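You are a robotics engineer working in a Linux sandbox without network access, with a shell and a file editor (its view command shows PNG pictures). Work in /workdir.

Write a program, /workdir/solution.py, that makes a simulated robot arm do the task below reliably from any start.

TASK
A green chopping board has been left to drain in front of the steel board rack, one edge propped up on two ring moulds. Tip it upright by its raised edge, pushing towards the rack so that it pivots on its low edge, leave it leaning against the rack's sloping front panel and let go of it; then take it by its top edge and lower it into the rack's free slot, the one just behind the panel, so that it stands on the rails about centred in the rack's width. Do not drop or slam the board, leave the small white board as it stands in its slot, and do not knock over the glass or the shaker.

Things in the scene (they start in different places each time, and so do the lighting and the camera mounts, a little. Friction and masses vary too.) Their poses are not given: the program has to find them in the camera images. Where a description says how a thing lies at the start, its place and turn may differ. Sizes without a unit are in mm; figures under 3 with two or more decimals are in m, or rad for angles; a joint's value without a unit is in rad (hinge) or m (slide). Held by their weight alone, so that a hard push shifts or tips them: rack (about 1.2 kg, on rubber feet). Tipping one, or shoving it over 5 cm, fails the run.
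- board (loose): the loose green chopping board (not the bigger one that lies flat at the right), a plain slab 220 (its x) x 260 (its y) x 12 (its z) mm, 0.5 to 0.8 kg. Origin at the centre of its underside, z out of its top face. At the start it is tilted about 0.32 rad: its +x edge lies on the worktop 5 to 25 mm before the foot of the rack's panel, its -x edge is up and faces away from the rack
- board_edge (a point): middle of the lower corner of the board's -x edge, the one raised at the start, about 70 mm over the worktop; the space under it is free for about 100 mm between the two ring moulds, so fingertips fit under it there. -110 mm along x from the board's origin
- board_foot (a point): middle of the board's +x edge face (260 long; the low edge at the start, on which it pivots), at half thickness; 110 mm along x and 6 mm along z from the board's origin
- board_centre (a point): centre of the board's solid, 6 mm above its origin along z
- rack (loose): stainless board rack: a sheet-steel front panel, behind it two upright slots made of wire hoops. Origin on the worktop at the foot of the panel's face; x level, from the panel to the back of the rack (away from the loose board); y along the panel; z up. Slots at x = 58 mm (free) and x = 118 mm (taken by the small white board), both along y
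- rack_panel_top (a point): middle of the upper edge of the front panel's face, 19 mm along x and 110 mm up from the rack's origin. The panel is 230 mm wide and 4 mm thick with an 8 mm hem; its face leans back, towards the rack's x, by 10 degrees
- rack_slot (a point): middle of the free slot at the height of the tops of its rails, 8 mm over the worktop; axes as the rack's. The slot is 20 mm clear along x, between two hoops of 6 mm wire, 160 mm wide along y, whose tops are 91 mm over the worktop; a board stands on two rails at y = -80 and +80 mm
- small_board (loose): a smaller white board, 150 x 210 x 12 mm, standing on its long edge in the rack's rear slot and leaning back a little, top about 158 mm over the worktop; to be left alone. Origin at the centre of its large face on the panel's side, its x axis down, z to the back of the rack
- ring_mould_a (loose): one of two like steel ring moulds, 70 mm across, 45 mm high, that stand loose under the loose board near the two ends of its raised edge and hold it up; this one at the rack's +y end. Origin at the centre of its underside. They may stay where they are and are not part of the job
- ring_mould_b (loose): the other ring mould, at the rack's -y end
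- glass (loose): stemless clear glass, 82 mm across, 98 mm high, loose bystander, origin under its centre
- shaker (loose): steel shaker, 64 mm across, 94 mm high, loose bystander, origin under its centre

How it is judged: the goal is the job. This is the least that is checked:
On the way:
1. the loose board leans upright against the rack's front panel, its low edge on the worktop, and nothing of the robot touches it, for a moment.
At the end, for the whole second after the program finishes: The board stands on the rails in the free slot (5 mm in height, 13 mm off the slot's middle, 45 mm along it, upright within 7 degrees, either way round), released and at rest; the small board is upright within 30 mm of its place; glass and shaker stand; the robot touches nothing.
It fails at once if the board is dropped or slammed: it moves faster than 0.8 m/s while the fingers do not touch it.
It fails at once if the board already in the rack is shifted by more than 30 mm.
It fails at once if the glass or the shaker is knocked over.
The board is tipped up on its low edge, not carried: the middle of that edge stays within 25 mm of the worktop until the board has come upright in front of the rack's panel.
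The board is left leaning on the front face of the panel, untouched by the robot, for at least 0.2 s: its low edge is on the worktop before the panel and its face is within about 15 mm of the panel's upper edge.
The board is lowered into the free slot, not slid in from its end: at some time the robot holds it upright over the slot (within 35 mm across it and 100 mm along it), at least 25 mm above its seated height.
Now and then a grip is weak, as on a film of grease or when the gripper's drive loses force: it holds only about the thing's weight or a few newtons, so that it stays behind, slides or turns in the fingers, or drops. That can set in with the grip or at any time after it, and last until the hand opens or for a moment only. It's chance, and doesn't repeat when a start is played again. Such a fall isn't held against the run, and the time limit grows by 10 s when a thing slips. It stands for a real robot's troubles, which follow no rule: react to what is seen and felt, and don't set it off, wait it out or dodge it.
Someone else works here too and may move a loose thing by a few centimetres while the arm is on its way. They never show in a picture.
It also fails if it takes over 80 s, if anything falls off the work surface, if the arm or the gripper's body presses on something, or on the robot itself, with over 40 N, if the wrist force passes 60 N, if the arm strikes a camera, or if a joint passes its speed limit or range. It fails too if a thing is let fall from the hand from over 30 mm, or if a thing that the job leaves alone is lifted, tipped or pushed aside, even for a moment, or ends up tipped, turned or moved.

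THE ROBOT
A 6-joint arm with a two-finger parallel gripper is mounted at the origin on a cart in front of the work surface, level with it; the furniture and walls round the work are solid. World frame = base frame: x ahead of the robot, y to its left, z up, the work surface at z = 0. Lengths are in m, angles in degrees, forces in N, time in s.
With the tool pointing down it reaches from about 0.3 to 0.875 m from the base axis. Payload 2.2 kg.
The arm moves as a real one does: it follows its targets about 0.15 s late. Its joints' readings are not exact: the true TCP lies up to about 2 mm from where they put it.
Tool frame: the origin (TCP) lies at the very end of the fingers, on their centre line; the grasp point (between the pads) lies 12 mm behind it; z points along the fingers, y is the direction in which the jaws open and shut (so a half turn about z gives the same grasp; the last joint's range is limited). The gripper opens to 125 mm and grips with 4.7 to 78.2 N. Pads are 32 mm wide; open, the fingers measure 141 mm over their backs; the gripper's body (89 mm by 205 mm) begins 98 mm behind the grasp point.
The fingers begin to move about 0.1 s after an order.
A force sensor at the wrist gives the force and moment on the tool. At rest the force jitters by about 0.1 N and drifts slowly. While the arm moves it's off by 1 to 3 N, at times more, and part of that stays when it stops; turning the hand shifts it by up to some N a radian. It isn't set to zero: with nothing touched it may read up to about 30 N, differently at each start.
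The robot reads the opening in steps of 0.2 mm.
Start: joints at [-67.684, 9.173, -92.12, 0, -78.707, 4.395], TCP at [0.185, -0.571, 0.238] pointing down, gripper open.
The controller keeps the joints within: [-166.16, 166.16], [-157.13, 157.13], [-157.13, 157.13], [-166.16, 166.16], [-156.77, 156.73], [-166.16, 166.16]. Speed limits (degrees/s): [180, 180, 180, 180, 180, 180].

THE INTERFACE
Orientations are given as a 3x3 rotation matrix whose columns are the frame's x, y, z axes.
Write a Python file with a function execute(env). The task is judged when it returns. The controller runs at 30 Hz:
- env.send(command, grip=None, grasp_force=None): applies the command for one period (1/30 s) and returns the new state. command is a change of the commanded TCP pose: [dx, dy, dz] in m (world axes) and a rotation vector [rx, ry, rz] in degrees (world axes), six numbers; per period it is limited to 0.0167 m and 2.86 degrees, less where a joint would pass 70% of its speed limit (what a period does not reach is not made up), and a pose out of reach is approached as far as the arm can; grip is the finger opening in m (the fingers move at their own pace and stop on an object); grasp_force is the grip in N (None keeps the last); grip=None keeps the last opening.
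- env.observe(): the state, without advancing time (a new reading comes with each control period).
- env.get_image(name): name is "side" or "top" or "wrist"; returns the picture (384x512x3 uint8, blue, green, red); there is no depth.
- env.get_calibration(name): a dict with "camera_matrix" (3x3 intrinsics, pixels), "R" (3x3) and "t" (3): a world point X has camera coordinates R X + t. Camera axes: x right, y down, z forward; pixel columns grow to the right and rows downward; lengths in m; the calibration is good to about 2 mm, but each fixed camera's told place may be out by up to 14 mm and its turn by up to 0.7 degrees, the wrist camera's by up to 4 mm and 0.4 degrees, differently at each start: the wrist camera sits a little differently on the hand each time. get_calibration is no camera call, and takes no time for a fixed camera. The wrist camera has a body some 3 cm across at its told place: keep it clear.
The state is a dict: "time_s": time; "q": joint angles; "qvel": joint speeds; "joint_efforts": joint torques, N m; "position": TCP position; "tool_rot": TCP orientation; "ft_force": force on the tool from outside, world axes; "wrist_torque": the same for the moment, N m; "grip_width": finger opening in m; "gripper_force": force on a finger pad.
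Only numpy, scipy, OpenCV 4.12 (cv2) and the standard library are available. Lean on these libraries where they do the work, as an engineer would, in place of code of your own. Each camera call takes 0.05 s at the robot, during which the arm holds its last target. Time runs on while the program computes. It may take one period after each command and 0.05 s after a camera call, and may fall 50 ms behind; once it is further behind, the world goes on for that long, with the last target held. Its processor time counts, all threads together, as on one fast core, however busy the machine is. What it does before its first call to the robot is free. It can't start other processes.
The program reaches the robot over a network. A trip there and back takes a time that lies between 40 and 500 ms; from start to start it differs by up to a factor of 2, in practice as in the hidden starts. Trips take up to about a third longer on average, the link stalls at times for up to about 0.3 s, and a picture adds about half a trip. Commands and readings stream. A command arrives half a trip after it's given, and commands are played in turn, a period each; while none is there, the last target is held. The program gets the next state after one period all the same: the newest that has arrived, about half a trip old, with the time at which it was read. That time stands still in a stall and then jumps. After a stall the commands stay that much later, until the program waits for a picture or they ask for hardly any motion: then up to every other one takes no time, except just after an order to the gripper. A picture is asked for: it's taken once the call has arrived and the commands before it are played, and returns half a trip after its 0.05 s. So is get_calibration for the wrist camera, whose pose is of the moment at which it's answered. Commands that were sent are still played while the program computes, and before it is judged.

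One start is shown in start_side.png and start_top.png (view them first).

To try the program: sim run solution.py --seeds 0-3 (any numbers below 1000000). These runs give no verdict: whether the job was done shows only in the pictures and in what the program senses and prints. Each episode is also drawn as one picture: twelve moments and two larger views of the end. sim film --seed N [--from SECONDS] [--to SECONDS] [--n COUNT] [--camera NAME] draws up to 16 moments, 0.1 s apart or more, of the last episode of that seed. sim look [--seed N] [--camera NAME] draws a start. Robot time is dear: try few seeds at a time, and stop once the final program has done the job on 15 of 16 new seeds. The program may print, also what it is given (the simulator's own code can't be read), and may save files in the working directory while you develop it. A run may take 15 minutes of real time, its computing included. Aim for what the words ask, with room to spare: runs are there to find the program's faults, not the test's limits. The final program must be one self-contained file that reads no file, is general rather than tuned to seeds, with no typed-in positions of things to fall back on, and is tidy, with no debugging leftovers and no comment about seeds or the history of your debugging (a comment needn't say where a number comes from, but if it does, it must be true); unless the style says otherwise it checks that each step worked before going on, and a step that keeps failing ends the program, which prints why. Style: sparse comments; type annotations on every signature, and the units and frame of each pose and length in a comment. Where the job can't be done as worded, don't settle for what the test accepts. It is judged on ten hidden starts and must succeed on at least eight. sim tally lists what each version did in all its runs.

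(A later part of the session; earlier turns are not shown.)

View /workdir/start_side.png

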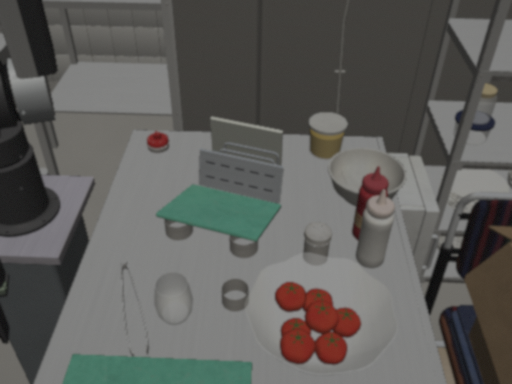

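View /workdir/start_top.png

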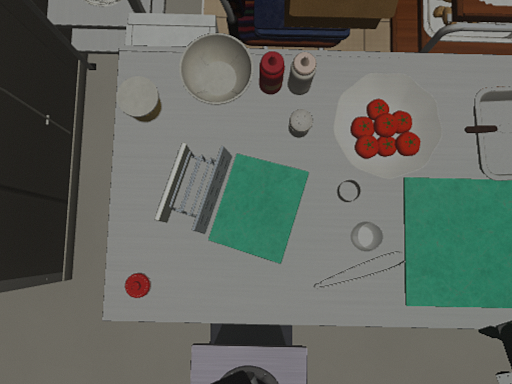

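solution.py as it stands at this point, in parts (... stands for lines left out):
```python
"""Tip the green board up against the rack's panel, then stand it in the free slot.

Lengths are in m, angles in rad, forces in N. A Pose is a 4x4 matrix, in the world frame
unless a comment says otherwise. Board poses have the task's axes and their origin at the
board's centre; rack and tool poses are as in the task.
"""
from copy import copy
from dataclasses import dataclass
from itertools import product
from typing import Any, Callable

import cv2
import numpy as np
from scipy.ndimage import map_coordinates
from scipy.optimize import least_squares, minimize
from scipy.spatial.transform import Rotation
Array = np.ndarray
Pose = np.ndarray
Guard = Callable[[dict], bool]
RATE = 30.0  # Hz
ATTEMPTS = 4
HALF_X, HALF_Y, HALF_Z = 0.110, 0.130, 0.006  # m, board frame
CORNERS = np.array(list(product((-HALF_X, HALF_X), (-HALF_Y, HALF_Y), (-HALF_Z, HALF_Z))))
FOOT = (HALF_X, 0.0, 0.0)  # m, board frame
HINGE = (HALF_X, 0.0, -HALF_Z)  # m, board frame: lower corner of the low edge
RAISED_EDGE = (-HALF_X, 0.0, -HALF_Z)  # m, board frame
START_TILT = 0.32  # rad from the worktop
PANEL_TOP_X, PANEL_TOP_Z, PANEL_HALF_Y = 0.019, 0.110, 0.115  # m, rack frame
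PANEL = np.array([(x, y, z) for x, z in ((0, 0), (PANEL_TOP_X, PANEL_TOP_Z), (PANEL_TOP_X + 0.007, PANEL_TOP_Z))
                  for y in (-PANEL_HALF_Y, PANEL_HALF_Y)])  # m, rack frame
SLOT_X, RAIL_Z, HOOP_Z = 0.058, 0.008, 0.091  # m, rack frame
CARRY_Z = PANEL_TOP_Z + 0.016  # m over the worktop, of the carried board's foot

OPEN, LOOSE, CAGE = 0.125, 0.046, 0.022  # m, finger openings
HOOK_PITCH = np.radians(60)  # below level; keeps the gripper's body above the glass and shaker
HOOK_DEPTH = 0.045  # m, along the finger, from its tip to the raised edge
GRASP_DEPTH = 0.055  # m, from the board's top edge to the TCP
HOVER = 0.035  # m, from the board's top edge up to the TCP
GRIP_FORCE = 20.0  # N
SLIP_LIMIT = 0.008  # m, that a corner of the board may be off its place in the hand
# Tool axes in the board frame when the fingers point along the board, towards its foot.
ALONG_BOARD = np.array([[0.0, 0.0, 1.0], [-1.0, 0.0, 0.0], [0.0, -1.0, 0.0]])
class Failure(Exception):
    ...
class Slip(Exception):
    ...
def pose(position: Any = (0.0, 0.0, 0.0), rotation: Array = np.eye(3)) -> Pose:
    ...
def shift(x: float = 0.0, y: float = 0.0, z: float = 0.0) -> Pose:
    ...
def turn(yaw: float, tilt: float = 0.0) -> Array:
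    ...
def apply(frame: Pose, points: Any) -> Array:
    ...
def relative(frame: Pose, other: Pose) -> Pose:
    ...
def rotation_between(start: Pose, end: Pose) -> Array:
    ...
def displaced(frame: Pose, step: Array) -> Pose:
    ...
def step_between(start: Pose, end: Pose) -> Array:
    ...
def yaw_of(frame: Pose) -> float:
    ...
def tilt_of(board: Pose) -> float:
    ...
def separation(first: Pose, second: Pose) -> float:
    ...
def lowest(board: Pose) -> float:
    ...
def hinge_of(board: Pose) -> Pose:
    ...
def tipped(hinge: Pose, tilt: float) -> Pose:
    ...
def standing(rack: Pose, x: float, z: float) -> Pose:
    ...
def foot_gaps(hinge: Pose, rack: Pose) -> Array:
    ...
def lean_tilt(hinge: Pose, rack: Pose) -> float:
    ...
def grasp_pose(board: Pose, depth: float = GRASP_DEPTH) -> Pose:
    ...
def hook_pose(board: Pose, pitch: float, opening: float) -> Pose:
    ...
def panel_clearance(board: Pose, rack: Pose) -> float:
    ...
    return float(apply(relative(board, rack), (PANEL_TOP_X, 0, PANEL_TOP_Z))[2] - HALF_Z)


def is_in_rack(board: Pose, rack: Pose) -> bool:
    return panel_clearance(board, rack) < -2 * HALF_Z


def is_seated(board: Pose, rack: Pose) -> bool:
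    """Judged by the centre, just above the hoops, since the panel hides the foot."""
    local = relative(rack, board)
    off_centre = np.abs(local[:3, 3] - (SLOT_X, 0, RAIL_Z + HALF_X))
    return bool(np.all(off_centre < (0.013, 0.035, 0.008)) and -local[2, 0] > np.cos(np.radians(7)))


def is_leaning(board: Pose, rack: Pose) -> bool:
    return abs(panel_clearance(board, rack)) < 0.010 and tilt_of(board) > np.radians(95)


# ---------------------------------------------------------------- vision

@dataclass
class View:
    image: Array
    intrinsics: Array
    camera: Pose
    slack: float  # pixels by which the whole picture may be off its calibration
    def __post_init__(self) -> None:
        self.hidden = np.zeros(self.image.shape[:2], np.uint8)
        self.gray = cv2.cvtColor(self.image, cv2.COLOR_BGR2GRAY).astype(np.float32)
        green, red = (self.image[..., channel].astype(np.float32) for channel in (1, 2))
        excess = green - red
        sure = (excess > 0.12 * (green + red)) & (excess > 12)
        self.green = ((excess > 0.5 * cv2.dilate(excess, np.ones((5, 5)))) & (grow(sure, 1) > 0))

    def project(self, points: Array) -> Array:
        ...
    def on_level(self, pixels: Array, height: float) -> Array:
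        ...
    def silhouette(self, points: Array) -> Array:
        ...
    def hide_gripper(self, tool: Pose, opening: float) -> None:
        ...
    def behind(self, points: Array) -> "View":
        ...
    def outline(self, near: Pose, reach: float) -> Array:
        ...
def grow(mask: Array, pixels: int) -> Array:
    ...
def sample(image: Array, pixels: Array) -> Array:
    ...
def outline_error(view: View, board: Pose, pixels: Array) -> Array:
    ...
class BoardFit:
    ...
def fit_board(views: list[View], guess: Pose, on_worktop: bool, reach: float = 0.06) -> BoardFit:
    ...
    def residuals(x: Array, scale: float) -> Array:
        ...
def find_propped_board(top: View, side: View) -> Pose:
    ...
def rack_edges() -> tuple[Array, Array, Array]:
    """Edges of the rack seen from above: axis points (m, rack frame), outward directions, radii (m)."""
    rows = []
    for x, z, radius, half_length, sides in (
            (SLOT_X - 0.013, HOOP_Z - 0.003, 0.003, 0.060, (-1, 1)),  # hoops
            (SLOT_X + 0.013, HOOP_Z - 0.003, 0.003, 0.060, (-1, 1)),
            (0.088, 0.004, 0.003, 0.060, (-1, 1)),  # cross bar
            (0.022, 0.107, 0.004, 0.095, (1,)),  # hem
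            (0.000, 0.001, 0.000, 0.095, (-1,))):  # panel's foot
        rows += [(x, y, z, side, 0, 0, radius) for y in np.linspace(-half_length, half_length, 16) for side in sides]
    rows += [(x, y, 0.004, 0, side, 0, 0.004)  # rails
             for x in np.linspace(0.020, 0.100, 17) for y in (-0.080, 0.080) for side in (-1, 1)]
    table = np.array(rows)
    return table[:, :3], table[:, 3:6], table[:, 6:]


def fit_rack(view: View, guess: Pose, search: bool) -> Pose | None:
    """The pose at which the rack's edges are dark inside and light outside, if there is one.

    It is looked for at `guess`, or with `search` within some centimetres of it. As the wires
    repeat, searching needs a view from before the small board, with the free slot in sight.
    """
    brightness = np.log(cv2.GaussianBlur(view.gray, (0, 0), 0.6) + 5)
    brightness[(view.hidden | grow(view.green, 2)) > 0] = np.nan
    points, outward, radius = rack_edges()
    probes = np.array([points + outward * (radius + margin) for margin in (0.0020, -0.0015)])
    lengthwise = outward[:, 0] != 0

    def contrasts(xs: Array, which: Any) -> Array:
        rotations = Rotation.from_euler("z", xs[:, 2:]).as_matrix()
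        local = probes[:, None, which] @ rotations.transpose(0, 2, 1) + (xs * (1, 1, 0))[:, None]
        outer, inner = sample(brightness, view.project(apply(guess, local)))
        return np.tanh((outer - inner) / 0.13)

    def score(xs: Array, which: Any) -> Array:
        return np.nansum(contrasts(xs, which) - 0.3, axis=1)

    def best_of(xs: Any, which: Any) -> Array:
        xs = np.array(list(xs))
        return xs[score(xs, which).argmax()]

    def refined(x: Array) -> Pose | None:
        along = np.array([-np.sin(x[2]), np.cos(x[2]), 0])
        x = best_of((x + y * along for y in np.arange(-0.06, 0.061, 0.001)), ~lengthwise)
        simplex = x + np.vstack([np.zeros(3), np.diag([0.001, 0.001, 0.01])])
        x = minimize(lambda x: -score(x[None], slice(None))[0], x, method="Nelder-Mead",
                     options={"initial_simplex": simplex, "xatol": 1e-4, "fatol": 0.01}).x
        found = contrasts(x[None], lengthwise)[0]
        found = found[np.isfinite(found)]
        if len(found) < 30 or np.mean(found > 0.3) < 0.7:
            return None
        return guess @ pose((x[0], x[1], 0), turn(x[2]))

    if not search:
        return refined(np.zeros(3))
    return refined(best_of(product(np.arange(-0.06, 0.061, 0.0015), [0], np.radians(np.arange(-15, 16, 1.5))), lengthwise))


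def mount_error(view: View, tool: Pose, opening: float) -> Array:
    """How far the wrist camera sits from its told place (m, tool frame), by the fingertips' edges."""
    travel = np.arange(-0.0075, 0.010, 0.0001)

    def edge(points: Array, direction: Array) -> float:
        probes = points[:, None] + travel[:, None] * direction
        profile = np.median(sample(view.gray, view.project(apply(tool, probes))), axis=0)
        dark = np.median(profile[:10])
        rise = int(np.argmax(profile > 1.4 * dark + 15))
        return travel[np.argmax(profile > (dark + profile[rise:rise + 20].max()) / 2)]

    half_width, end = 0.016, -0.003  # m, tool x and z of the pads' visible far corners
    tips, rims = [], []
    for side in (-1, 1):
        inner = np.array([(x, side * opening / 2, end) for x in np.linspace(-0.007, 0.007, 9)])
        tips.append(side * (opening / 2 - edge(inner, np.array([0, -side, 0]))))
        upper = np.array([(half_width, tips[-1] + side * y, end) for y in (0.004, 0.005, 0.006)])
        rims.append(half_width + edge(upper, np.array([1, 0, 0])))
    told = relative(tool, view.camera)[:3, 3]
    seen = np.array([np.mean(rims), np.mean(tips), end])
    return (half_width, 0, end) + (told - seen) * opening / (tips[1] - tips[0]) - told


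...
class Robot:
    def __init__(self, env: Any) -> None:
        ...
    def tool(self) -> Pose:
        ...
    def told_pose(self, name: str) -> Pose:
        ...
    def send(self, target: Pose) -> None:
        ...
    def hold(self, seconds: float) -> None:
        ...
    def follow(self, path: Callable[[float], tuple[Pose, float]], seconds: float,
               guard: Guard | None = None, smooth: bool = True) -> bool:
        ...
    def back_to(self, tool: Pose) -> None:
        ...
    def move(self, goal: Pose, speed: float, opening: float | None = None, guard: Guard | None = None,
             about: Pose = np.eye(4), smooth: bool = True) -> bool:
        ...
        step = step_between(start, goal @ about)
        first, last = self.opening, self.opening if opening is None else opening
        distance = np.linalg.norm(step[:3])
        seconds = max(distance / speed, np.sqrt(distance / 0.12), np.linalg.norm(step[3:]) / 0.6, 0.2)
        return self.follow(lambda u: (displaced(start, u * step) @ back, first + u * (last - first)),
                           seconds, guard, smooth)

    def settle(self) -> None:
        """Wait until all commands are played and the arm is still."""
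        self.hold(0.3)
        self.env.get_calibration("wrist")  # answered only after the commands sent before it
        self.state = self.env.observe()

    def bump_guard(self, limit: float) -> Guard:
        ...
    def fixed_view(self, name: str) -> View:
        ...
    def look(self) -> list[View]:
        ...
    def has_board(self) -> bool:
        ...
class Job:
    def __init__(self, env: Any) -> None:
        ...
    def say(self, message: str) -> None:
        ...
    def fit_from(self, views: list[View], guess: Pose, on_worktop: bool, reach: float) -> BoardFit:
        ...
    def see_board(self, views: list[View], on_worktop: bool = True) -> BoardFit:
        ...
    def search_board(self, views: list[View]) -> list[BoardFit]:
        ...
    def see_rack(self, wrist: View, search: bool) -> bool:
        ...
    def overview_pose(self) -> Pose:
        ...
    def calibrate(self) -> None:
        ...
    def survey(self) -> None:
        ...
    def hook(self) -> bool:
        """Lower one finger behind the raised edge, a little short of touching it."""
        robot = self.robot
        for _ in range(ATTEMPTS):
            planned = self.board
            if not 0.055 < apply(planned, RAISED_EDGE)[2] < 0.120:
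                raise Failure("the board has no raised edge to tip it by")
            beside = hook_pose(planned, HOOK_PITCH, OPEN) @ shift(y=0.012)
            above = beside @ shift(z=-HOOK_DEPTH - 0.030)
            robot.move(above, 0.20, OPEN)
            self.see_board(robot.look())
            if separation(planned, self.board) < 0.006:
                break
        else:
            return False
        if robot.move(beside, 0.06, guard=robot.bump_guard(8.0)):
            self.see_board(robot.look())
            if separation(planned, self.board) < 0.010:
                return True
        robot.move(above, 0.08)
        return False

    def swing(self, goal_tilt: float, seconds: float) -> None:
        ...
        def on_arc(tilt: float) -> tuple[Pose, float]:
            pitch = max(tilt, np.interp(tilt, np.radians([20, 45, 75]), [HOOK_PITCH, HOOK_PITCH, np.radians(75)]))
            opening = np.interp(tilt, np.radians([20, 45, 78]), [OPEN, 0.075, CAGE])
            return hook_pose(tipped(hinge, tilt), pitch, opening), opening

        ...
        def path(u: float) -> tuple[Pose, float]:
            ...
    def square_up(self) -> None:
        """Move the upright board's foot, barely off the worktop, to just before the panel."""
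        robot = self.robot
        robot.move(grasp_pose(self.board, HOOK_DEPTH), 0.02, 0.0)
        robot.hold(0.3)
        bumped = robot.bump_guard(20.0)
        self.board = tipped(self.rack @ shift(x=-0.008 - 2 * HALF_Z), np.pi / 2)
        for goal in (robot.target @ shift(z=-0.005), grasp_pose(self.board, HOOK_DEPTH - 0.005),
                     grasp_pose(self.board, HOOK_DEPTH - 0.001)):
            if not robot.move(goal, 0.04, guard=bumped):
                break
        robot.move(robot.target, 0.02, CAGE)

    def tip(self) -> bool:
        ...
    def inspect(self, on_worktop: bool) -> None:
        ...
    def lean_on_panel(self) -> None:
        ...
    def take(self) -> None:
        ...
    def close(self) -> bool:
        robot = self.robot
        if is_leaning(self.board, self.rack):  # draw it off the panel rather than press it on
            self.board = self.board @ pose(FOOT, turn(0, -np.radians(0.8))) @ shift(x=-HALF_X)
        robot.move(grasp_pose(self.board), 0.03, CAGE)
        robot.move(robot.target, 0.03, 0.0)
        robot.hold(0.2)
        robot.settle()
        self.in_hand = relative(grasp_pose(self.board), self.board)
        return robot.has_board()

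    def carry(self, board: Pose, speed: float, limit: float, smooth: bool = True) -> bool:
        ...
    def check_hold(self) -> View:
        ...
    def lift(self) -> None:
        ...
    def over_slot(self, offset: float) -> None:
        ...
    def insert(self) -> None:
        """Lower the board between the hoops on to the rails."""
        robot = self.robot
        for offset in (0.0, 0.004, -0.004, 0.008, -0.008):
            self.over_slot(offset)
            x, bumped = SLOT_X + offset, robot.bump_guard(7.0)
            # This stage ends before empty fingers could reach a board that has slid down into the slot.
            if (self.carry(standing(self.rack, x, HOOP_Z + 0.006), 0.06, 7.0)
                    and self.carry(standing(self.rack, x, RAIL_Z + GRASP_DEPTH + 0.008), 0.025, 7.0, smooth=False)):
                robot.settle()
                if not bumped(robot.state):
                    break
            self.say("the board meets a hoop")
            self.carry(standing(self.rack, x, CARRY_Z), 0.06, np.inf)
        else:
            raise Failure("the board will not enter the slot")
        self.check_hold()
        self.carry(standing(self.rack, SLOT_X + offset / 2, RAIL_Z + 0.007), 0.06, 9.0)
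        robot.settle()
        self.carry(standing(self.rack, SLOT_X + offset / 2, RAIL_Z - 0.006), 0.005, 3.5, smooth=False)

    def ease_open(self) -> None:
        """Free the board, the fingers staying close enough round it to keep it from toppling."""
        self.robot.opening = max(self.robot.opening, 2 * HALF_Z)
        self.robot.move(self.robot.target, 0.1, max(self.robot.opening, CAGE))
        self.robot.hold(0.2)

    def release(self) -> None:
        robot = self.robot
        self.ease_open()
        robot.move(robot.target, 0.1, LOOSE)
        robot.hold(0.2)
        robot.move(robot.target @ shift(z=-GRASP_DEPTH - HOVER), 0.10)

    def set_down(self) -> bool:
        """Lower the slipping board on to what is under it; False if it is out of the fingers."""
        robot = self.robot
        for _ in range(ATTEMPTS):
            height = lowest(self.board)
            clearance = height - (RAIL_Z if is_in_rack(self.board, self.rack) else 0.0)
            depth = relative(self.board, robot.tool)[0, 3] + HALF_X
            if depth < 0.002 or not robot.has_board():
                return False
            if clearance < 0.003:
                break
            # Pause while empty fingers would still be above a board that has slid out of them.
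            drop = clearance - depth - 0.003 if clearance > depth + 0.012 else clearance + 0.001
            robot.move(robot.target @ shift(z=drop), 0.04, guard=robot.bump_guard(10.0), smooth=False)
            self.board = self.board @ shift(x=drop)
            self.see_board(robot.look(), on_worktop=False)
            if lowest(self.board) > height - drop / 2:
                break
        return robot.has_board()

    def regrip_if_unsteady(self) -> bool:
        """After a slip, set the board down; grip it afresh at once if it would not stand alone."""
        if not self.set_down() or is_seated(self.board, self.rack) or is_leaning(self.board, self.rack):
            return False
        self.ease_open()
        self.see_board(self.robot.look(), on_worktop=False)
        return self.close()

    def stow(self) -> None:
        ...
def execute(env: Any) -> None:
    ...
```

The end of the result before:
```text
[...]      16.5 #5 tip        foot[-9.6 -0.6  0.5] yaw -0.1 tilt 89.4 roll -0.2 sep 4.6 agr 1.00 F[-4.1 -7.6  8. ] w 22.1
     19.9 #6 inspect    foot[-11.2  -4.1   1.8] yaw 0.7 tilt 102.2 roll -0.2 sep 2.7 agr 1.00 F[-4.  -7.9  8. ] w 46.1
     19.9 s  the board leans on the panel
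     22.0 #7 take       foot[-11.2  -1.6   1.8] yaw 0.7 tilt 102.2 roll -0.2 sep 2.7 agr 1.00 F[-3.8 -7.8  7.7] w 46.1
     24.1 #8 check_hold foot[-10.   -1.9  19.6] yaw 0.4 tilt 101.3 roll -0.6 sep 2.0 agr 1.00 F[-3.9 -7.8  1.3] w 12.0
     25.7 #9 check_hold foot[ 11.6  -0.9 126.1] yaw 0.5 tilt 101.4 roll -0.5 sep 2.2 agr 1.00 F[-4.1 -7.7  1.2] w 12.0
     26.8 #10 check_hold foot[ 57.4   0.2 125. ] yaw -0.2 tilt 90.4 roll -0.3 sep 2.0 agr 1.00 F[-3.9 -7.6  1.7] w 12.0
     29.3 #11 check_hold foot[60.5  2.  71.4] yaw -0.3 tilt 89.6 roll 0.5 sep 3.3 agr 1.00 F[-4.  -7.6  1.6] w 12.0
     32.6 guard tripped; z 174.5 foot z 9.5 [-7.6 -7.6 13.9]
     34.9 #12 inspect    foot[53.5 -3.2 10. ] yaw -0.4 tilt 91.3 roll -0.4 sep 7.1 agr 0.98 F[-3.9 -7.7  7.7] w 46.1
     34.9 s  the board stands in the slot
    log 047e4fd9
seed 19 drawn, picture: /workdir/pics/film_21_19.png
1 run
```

```bash
cd /workdir; python3 - <<'E'
s=open('solution.py').read()
def sub(a,b):
    global s
    assert a in s,a
    s=s.replace(a,b)
sub("HOOK_PITCH = np.radians(60)","HOOK_PITCH = np.radians(65)")
sub("HOOK_DEPTH = 0.045","HOOK_DEPTH = 0.038")
sub("shift(y=0.012)","shift(y=0.008)")
sub("pitch = max(tilt, np.interp(tilt, np.radians([20, 45, 75]), [HOOK_PITCH, HOOK_PITCH, np.radians(75)]))",
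    "pitch = max(tilt, np.interp(tilt, np.radians([50, 78]), [HOOK_PITCH, np.radians(78)]))")
sub("def is_seated",'''def support_height(board: Pose, rack: Pose) -> float:
    """Height (m) over the worktop of what is under the standing board's foot."""
    x, _, z = apply(relative(rack, board), FOOT)
    tops = [(HEM_X, PANEL_TOP_Z), *((hoop_x, HOOP_Z) for hoop_x in HOOPS_X)]  # m, rack x and z
    floor = RAIL_Z if is_in_rack(board, rack) else 0.0
    return max([floor, *(top for top_x, top in tops if abs(x - top_x) < 0.009 and z > top - 0.006)])


def is_seated''')
sub("height - (RAIL_Z if is_in_rack(self.board, self.rack) else 0.0)","height - support_height(self.board, self.rack)")
sub("if clearance < 0.003:","if clearance < 0.004:")
sub("guard=robot.bump_guard(10.0), smooth=False)","guard=robot.bump_guard(10.0))")
sub("CARRY_Z =","HEM_X, HOOPS_X = 0.022, (SLOT_X - 0.013, SLOT_X + 0.013)  # m, rack frame\nCARRY_Z =")
sub("""            (SLOT_X - 0.013, HOOP_Z - 0.003, 0.003, 0.060, (-1, 1)),  # hoops
            (SLOT_X + 0.013, HOOP_Z - 0.003, 0.003, 0.060, (-1, 1)),
""","""            (HOOPS_X[0], HOOP_Z - 0.003, 0.003, 0.060, (-1, 1)),
            (HOOPS_X[1], HOOP_Z - 0.003, 0.003, 0.060, (-1, 1)),
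""")
sub("(0.022, 0.107, 0.004, 0.095, (1,)),  # hem","(HEM_X, 0.107, 0.004, 0.095, (1,)),")
sub("    def settle(self)",'''    def set_opening(self, opening: float) -> None:
        """Ease the fingers to `opening` (m) and give them time to get there."""
        self.opening = max(self.opening, self.state["grip_width"])
        self.move(self.target, 1.0, opening)
        self.hold(0.2)

    def settle(self)''')
sub("        robot.move(robot.target, 0.02, CAGE)\n","        robot.set_opening(CAGE)\n")
sub("        robot.move(robot.target, 0.03, 0.0)\n        robot.hold(0.2)\n","        robot.opening = 0.0\n        robot.hold(0.3)\n")
i=s.index("    def ease_open"); j=s.index("        robot.move(robot.target @ shift(z=-GRASP_DEPTH - HOVER)")
s=s[:i]+'''    def release(self) -> None:
        robot = self.robot
        if robot.opening < CAGE:
            robot.set_opening(CAGE)
        robot.set_opening(LOOSE)
'''+s[j:]
sub("self.ease_open()","self.robot.set_opening(CAGE)")
sub("    return refined(best_of(product(np.arange(-0.06, 0.061, 0.0015), [0], np.radians(np.arange(-15, 16, 1.5))), lengthwise))",
"    grid = product(np.arange(-0.06, 0.061, 0.0015), [0], np.radians(np.arange(-15, 16, 1.5)))\n    return refined(best_of(grid, lengthwise))")
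sub("    def contrasts(xs","    # A placement is x, y (m) and yaw (rad) in the frame of `guess`.\n    def contrasts(xs")
sub("    travel = np.arange(-0.0075, 0.010, 0.0001)","    travel = np.arange(-0.0075, 0.010, 0.0001)  # m, outwards from the expected edge")
sub("    camera: Pose\n","    camera: Pose  # x right, y down, z forward\n")
sub("board's centre; rack and tool poses are as in the task.","board's centre; rack and tool poses are as in the task. A shift applied on the right of a\npose, as in `rack @ shift(x=0.01)`, is in m along that pose's own axes.")
sub('self.green = ((excess > 0.5 * cv2.dilate(excess, np.ones((5, 5)))) & (grow(sure, 1) > 0))','self.green = (excess > 0.5 * cv2.dilate(excess, np.ones((5, 5)))) & (grow(sure, 1) > 0)')
sub('''        """Lower the board between the hoops on to the rails."""
        robot = self.robot
        for offset in (0.0, 0.004, -0.004, 0.008, -0.008):''','''        """Lower the board between the hoops on to the rails."""
        robot = self.robot
        for offset in (0.0, 0.005, -0.005, 0.009, -0.009):  # m, rack x''')
open('solution.py','w').write(s)
E
sed -n '/^class Robot/,$p' solution.py; awk 'length>120{print FILENAME": "FNR}' solution.py
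```

```text
class Robot:
    def __init__(self, env: Any) -> None:
        self.env = env
        self.opening = OPEN  # m, as ordered
        self.calibrations = {name: env.get_calibration(name) for name in ("top", "side", "wrist")}
        self.state = env.observe()
        self.target = self.tool  # the commanded TCP pose
        self.mount = relative(self.tool, self.told_pose("wrist"))  # wrist camera, tool frame
        self.side_offset = np.zeros(2)  # pixels
        self.side_slack = 10.0  # pixels

    @property
    def tool(self) -> Pose:
        return pose(self.state["position"], self.state["tool_rot"])

    def told_pose(self, name: str) -> Pose:
        return np.linalg.inv(pose(self.calibrations[name]["t"], self.calibrations[name]["R"]))

    def send(self, target: Pose) -> None:
        step = step_between(self.target, target)
        self.state = self.env.send(np.r_[step[:3], np.degrees(step[3:])], grip=self.opening, grasp_force=GRIP_FORCE)
        self.target = target

    def hold(self, seconds: float) -> None:
        for _ in range(round(seconds * RATE)):
            self.send(self.target)

    def follow(self, path: Callable[[float], tuple[Pose, float]], seconds: float,
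               guard: Guard | None = None, smooth: bool = True) -> bool:
        """Play `path`: 0..1 -> tool pose, opening (m). False if `guard` stopped it."""
        for u in np.linspace(0, 1, int(seconds * RATE) + 2)[1:]:
            target, self.opening = path(u * u * (3 - 2 * u) if smooth else u)
            self.send(target)
            if guard and guard(self.state):
                self.back_to(self.tool)
                return False
        return True

    def back_to(self, tool: Pose) -> None:
        """Undo the commands that were under way when the tool was read at `tool`."""
        start, step = self.target, step_between(self.target, tool)
        self.follow(lambda u: (displaced(start, u * step), self.opening),
                    max(np.linalg.norm(step[:3]) / 0.1, 0.1))
        self.settle()

    def move(self, goal: Pose, speed: float, opening: float | None = None, guard: Guard | None = None,
             about: Pose = np.eye(4), smooth: bool = True) -> bool:
        """Carry the frame `about` (tool frame) in a straight line at a mean `speed` (m/s)."""
        start, back = self.target @ about, np.linalg.inv(about)
        step = step_between(start, goal @ about)
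        first, last = self.opening, self.opening if opening is None else opening
        distance = np.linalg.norm(step[:3])
        seconds = max(distance / speed, np.sqrt(distance / 0.12), np.linalg.norm(step[3:]) / 0.6, 0.2)
        return self.follow(lambda u: (displaced(start, u * step) @ back, first + u * (last - first)),
                           seconds, guard, smooth)

    def set_opening(self, opening: float) -> None:
        """Ease the fingers to `opening` (m) and give them time to get there."""
        self.opening = max(self.opening, self.state["grip_width"])
        self.move(self.target, 1.0, opening)
        self.hold(0.2)

    def settle(self) -> None:
        """Wait until all commands are played and the arm is still."""
        self.hold(0.3)
        self.env.get_calibration("wrist")  # answered only after the commands sent before it
        self.state = self.env.observe()

    def bump_guard(self, limit: float) -> Guard:
        """Trips when the wrist force differs by over `limit` (N) from what it is now."""
        zero = np.array(self.state["ft_force"])
        return lambda state: bool(np.linalg.norm(state["ft_force"] - zero) > limit)

    def fixed_view(self, name: str) -> View:
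        intrinsics = np.array(self.calibrations[name]["camera_matrix"])
        if name == "side":
            intrinsics[:2, 2] += self.side_offset
        return View(self.env.get_image(name), intrinsics, self.told_pose(name), self.side_slack)

    def look(self) -> list[View]:
        """Wrist and side views, with the arm at rest."""
        self.hold(0.2)
        side = self.fixed_view("side")
        image = self.env.get_image("wrist")
        self.state = self.env.observe()
        wrist = View(image, np.array(self.calibrations["wrist"]["camera_matrix"]), self.tool @ self.mount, 0.5)
        for view in (wrist, side):
            view.hide_gripper(self.tool, self.state["grip_width"])
        return [wrist, side]

    def has_board(self) -> bool:
        return bool(abs(self.state["grip_width"] - 2 * HALF_Z) < 0.004)


# ---------------------------------------------------------------- the job

class Job:
    def __init__(self, env: Any) -> None:
        self.robot = Robot(env)
        self.board = find_propped_board(self.robot.fixed_view("top"), self.robot.fixed_view("side"))
        self.rack = hinge_of(self.board) @ shift(x=0.015)
        self.in_hand = np.eye(4)  # the held board, tool frame

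    def say(self, message: str) -> None:
        print(f"{self.robot.state['time_s']:5.1f} s  {message}")

    def fit_from(self, views: list[View], guess: Pose, on_worktop: bool, reach: float) -> BoardFit:
        """Fit the board, minding the panel in each view that has it between camera and board."""
        face = self.rack @ pose(rotation=turn(0, np.arctan2(PANEL_TOP_X, PANEL_TOP_Z)))
        far_side = -1 if is_in_rack(guess, self.rack) else 1
        views = [view.behind(apply(self.rack, PANEL)) if far_side * relative(face, view.camera)[0, 3] > 0.02 else view
                 for view in views]
        return fit_board(views, guess, on_worktop, reach)

    def see_board(self, views: list[View], on_worktop: bool = True) -> BoardFit:
        fit = self.fit_from(views, self.board, on_worktop, 0.06)
        if fit.agreement < 0.85 or separation(fit.board, self.board) > 0.05:
            fit = max([fit, *self.search_board(views)], key=lambda fit: fit.agreement)
        if fit.agreement < 0.45:
            raise Failure("lost sight of the board")
        self.board = fit.board
        return fit

    def search_board(self, views: list[View]) -> list[BoardFit]:
        """Fits from the poses in which the board can come to rest around the rack."""
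        before_panel = self.rack @ shift(x=-0.025)
        guesses = [standing(self.rack, SLOT_X, RAIL_Z), standing(self.rack, SLOT_X, HOOP_Z),
                   tipped(self.rack, np.radians(105)), tipped(before_panel, np.radians(105)),
                   tipped(before_panel, START_TILT)]
        rough = [self.fit_from(views, guess, False, 0.12) for guess in guesses]
        return [self.fit_from(views, fit.board, False, 0.06) for fit in rough]

    def see_rack(self, wrist: View, search: bool) -> bool:
        rack = fit_rack(wrist, self.rack, search)
        if rack is not None:
            self.rack = rack
        return rack is not None

    def overview_pose(self) -> Pose:
        return self.rack @ pose((0.055, 0.030, 0.300), turn(0, np.pi / 2) @ ALONG_BOARD)

    def calibrate(self) -> None:
        """Correct the wrist camera by the fingertips, then the side camera by the wrist camera."""
        robot = self.robot
        robot.move(self.overview_pose(), 0.30)
        for _ in range(ATTEMPTS):
            wrist, side = robot.look()
            robot.target = robot.tool
            error = mount_error(wrist, robot.tool, robot.state["grip_width"])
            if np.abs(error).max() < 0.008:
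                break
            robot.move(robot.target @ shift(y=0.03), 0.1)
        else:
            raise Failure("cannot make out the fingertips in the wrist view")
        robot.mount[:3, 3] += error
        wrist.camera = robot.tool @ robot.mount
        fit = fit_board([wrist, side], self.board, True)
        if fit.agreement < 0.6:
            raise Failure("the wrist and side views disagree about the board")
        self.board, self.rack = fit.board, hinge_of(fit.board) @ shift(x=0.015)
        robot.side_offset, robot.side_slack = fit.offsets[1], 1.0
        if not self.see_rack(wrist, search=True):
            self.survey()

    def survey(self) -> None:
        """Find the rack and the board afresh, from above."""
        for offset in (0.0, -0.02, 0.02, 0.04):  # m, tool y
            self.robot.move(self.overview_pose() @ shift(y=offset), 0.2, OPEN)
            views = self.robot.look()
            if self.see_rack(views[0], search=True):
                self.see_board(views, on_worktop=False)
                return
        raise Failure("cannot find the rack")

    def hook(self) -> bool:
        """Lower one finger behind the raised edge, a little short of touching it."""
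        robot = self.robot
        for _ in range(ATTEMPTS):
            planned = self.board
            if not 0.055 < apply(planned, RAISED_EDGE)[2] < 0.120:
                raise Failure("the board has no raised edge to tip it by")
            beside = hook_pose(planned, HOOK_PITCH, OPEN) @ shift(y=0.008)
            above = beside @ shift(z=-HOOK_DEPTH - 0.030)
            robot.move(above, 0.20, OPEN)
            self.see_board(robot.look())
            if separation(planned, self.board) < 0.006:
                break
        else:
            return False
        if robot.move(beside, 0.06, guard=robot.bump_guard(8.0)):
            self.see_board(robot.look())
            if separation(planned, self.board) < 0.010:
                return True
        robot.move(above, 0.08)
        return False

    def swing(self, goal_tilt: float, seconds: float) -> None:
        """Roll the board about its low edge, the fingers closing loosely round it as it rises."""
        robot, hinge, start_tilt = self.robot, hinge_of(self.board), tilt_of(self.board)

        def on_arc(tilt: float) -> tuple[Pose, float]:
            pitch = max(tilt, np.interp(tilt, np.radians([50, 78]), [HOOK_PITCH, np.radians(78)]))
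            opening = np.interp(tilt, np.radians([20, 45, 78]), [OPEN, 0.075, CAGE])
            return hook_pose(tipped(hinge, tilt), pitch, opening), opening

        off_arc = step_between(on_arc(start_tilt)[0], robot.target)

        def path(u: float) -> tuple[Pose, float]:
            tool, opening = on_arc(start_tilt + u * (goal_tilt - start_tilt))
            return displaced(tool, off_arc * max(0.0, 1 - 2 * u)), opening

        if not robot.follow(path, seconds, robot.bump_guard(25.0)):
            raise Failure("the board is stuck and will not tip")
        self.board = tipped(hinge, goal_tilt)

    def square_up(self) -> None:
        """Move the upright board's foot, barely off the worktop, to just before the panel."""
        robot = self.robot
        robot.move(grasp_pose(self.board, HOOK_DEPTH), 0.02, 0.0)
        robot.hold(0.3)
        bumped = robot.bump_guard(20.0)
        self.board = tipped(self.rack @ shift(x=-0.008 - 2 * HALF_Z), np.pi / 2)
        for goal in (robot.target @ shift(z=-0.005), grasp_pose(self.board, HOOK_DEPTH - 0.005),
                     grasp_pose(self.board, HOOK_DEPTH - 0.001)):
            if not robot.move(goal, 0.04, guard=bumped):
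                break
        robot.set_opening(CAGE)

    def tip(self) -> bool:
        """Tip the board up, lean it on the panel and let go; True if it is then seen leaning."""
        robot = self.robot
        if not self.hook():
            return False
        robot.move(hook_pose(self.board, HOOK_PITCH, OPEN), 0.03)
        self.swing(np.radians(55), 2.4)
        self.see_board(robot.look())
        if tilt_of(self.board) < np.radians(40):
            robot.move(robot.target @ shift(0, 0.02, -0.05), 0.08, OPEN)
            return False
        self.swing(np.radians(85), 1.8)
        for _ in range(ATTEMPTS):
            views = robot.look()
            self.see_rack(views[0], search=True)
            self.see_board(views)
            hinge = hinge_of(self.board)
            if foot_gaps(hinge, self.rack).max() < 0.030 and abs(relative(self.rack, hinge)[1, 3]) < 0.060:
                break
            self.say("the board's foot is too far from the panel")
            self.square_up()
        lean = lean_tilt(hinge, self.rack)
        self.swing(lean - np.radians(4), 0.6 + 2.5 * (lean - tilt_of(self.board)))
        self.board = tipped(hinge, lean)
        robot.move(grasp_pose(self.board, HOOK_DEPTH), 0.012, LOOSE)
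        robot.hold(0.2)
        robot.move(grasp_pose(self.board, -HOVER), 0.10)
        self.inspect(on_worktop=True)
        return is_leaning(self.board, self.rack)

    def inspect(self, on_worktop: bool) -> None:
        """Look at the board and the rack, the hand being clear above them."""
        views = self.robot.look()
        rack_in_place = self.see_rack(views[0], search=False)
        self.see_board(views, on_worktop)
        if not rack_in_place and not is_in_rack(self.board, self.rack):
            self.survey()

    def lean_on_panel(self) -> None:
        for _ in range(ATTEMPTS):
            if not self.tip():
                self.say("the board is not up yet")
                self.survey()
            if is_leaning(self.board, self.rack):
                self.say("the board leans on the panel")
                return
        raise Failure("could not tip the board up")

    def take(self) -> None:
        """From clear above the standing board, grip it by the middle of its top edge."""
        robot = self.robot
        for _ in range(2 * ATTEMPTS):
            planned, above = self.board, grasp_pose(self.board, -HOVER)
            if not np.radians(65) < tilt_of(planned) < np.radians(128) or abs(planned[2, 1]) > 0.4:
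                raise Failure("the board lies where it cannot be taken by its top edge")
            on_worktop = not is_in_rack(planned, self.rack) and lowest(planned) < 0.005
            if np.linalg.norm(step_between(robot.target, above)[:3]) < 0.015:
                robot.move(grasp_pose(planned, -0.015), 0.08, LOOSE)
                if robot.move(grasp_pose(planned), 0.06, guard=robot.bump_guard(8.0)):
                    self.see_board(robot.look(), on_worktop)
                    if separation(planned, self.board) < 0.018 and self.close():
                        return
                self.release()
            else:
                robot.move(above, 0.12, LOOSE)
            self.inspect(on_worktop)
        raise Failure("could not grip the board")

    def close(self) -> bool:
        robot = self.robot
        if is_leaning(self.board, self.rack):  # draw it off the panel rather than press it on
            self.board = self.board @ pose(FOOT, turn(0, -np.radians(0.8))) @ shift(x=-HALF_X)
        robot.move(grasp_pose(self.board), 0.03, CAGE)
        robot.opening = 0.0
        robot.hold(0.3)
        robot.settle()
        self.in_hand = relative(grasp_pose(self.board), self.board)
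        return robot.has_board()

    def carry(self, board: Pose, speed: float, limit: float, smooth: bool = True) -> bool:
        """Move the held board's foot straight to where `board` has it; False on a force over `limit`."""
        robot, bumped = self.robot, self.robot.bump_guard(limit)
        done = robot.move(board @ np.linalg.inv(self.in_hand), speed, about=self.in_hand @ pose(FOOT),
                          guard=lambda state: bumped(state) or not robot.has_board(), smooth=smooth)
        self.board = robot.target @ self.in_hand
        if not robot.has_board():
            raise Slip("the board has left the fingers")
        return done

    def check_hold(self) -> View:
        """Raise Slip unless the board is seen in its place in the hand; returns the wrist view."""
        views = self.robot.look()
        if not self.robot.has_board():
            raise Slip("the board has left the fingers")
        self.board = expected = self.robot.tool @ self.in_hand
        self.see_board(views, on_worktop=False)
        drift = apply(relative(expected, self.board), CORNERS) - CORNERS
        if np.linalg.norm(drift[:, :2], axis=1).max() > SLIP_LIMIT:
            raise Slip("the board has moved in the fingers")
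        self.board = expected
        return views[0]

    def lift(self) -> None:
        """Draw the board up in its own plane until its foot is above the panel."""
        off_panel = 0.0 if is_in_rack(self.board, self.rack) else 0.004
        for height, away in ((lowest(self.board) + 0.018, off_panel), (CARRY_Z, 0.0)):
            rise = (height - lowest(self.board)) / -self.board[2, 0]
            free = self.carry(self.board @ shift(-rise, 0, -away), 0.10, 22.0)
            self.check_hold()
            if not free:
                raise Slip("the board catches on something")

    def over_slot(self, offset: float) -> None:
        """Hold the board over the free slot, `offset` (m, rack x) from its middle."""
        for _ in range(ATTEMPTS):
            self.carry(standing(self.rack, SLOT_X + offset, CARRY_Z), 0.08, 15.0)
            if self.see_rack(self.check_hold(), search=False):
                if separation(self.board, standing(self.rack, SLOT_X + offset, CARRY_Z)) < 0.004:
                    return
            else:
                self.say("the rack is not where it was")
                self.carry(standing(self.rack, -0.015, CARRY_Z), 0.08, 15.0)
                self.see_rack(self.check_hold(), search=True)
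        raise Failure("cannot line the board up with the slot")

    def insert(self) -> None:
        """Lower the board between the hoops on to the rails."""
        robot = self.robot
        for offset in (0.0, 0.005, -0.005, 0.009, -0.009):  # m, rack x
            self.over_slot(offset)
            x, bumped = SLOT_X + offset, robot.bump_guard(7.0)
            # This stage ends before empty fingers could reach a board that has slid down into the slot.
            if (self.carry(standing(self.rack, x, HOOP_Z + 0.006), 0.06, 7.0)
                    and self.carry(standing(self.rack, x, RAIL_Z + GRASP_DEPTH + 0.008), 0.025, 7.0, smooth=False)):
                robot.settle()
                if not bumped(robot.state):
                    break
            self.say("the board meets a hoop")
            self.carry(standing(self.rack, x, CARRY_Z), 0.06, np.inf)
        else:
            raise Failure("the board will not enter the slot")
        self.check_hold()
        self.carry(standing(self.rack, SLOT_X + offset / 2, RAIL_Z + 0.007), 0.06, 9.0)
        robot.settle()
        self.carry(standing(self.rack, SLOT_X + offset / 2, RAIL_Z - 0.006), 0.005, 3.5, smooth=False)

    def release(self) -> None:
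        robot = self.robot
        if robot.opening < CAGE:
            robot.set_opening(CAGE)
        robot.set_opening(LOOSE)
        robot.move(robot.target @ shift(z=-GRASP_DEPTH - HOVER), 0.10)

    def set_down(self) -> bool:
        """Lower the slipping board on to what is under it; False if it is out of the fingers."""
        robot = self.robot
        for _ in range(ATTEMPTS):
            height = lowest(self.board)
            clearance = height - support_height(self.board, self.rack)
            depth = relative(self.board, robot.tool)[0, 3] + HALF_X
            if depth < 0.002 or not robot.has_board():
                return False
            if clearance < 0.004:
                break
            # Pause while empty fingers would still be above a board that has slid out of them.
            drop = clearance - depth - 0.003 if clearance > depth + 0.012 else clearance + 0.001
            robot.move(robot.target @ shift(z=drop), 0.04, guard=robot.bump_guard(10.0))
            self.board = self.board @ shift(x=drop)
            self.see_board(robot.look(), on_worktop=False)
            if lowest(self.board) > height - drop / 2:
                break
        return robot.has_board()

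    def regrip_if_unsteady(self) -> bool:
        """After a slip, set the board down; grip it afresh at once if it would not stand alone."""
        if not self.set_down() or is_seated(self.board, self.rack) or is_leaning(self.board, self.rack):
            return False
        self.robot.set_opening(CAGE)
        self.see_board(self.robot.look(), on_worktop=False)
        return self.close()

    def stow(self) -> None:
        holding = False
        for _ in range(ATTEMPTS):
            if not holding:
                if tilt_of(self.board) < np.radians(60):
                    self.survey()
                    self.lean_on_panel()
                self.take()
            try:
                self.lift()
                self.insert()
                holding = False
            except Slip as slip:
                self.say(str(slip))
                holding = self.regrip_if_unsteady()
            if not holding:
                self.release()
                self.inspect(on_worktop=False)
                if is_seated(self.board, self.rack):
                    self.say("the board stands in the slot")
                    return
        raise Failure("could not stand the board in the slot")


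def execute(env: Any) -> None:
    try:
        job = Job(env)
        job.calibrate()
        job.lean_on_panel()
        job.stow()
    except Failure as failure:
        print(f"stopped: {failure}")
```

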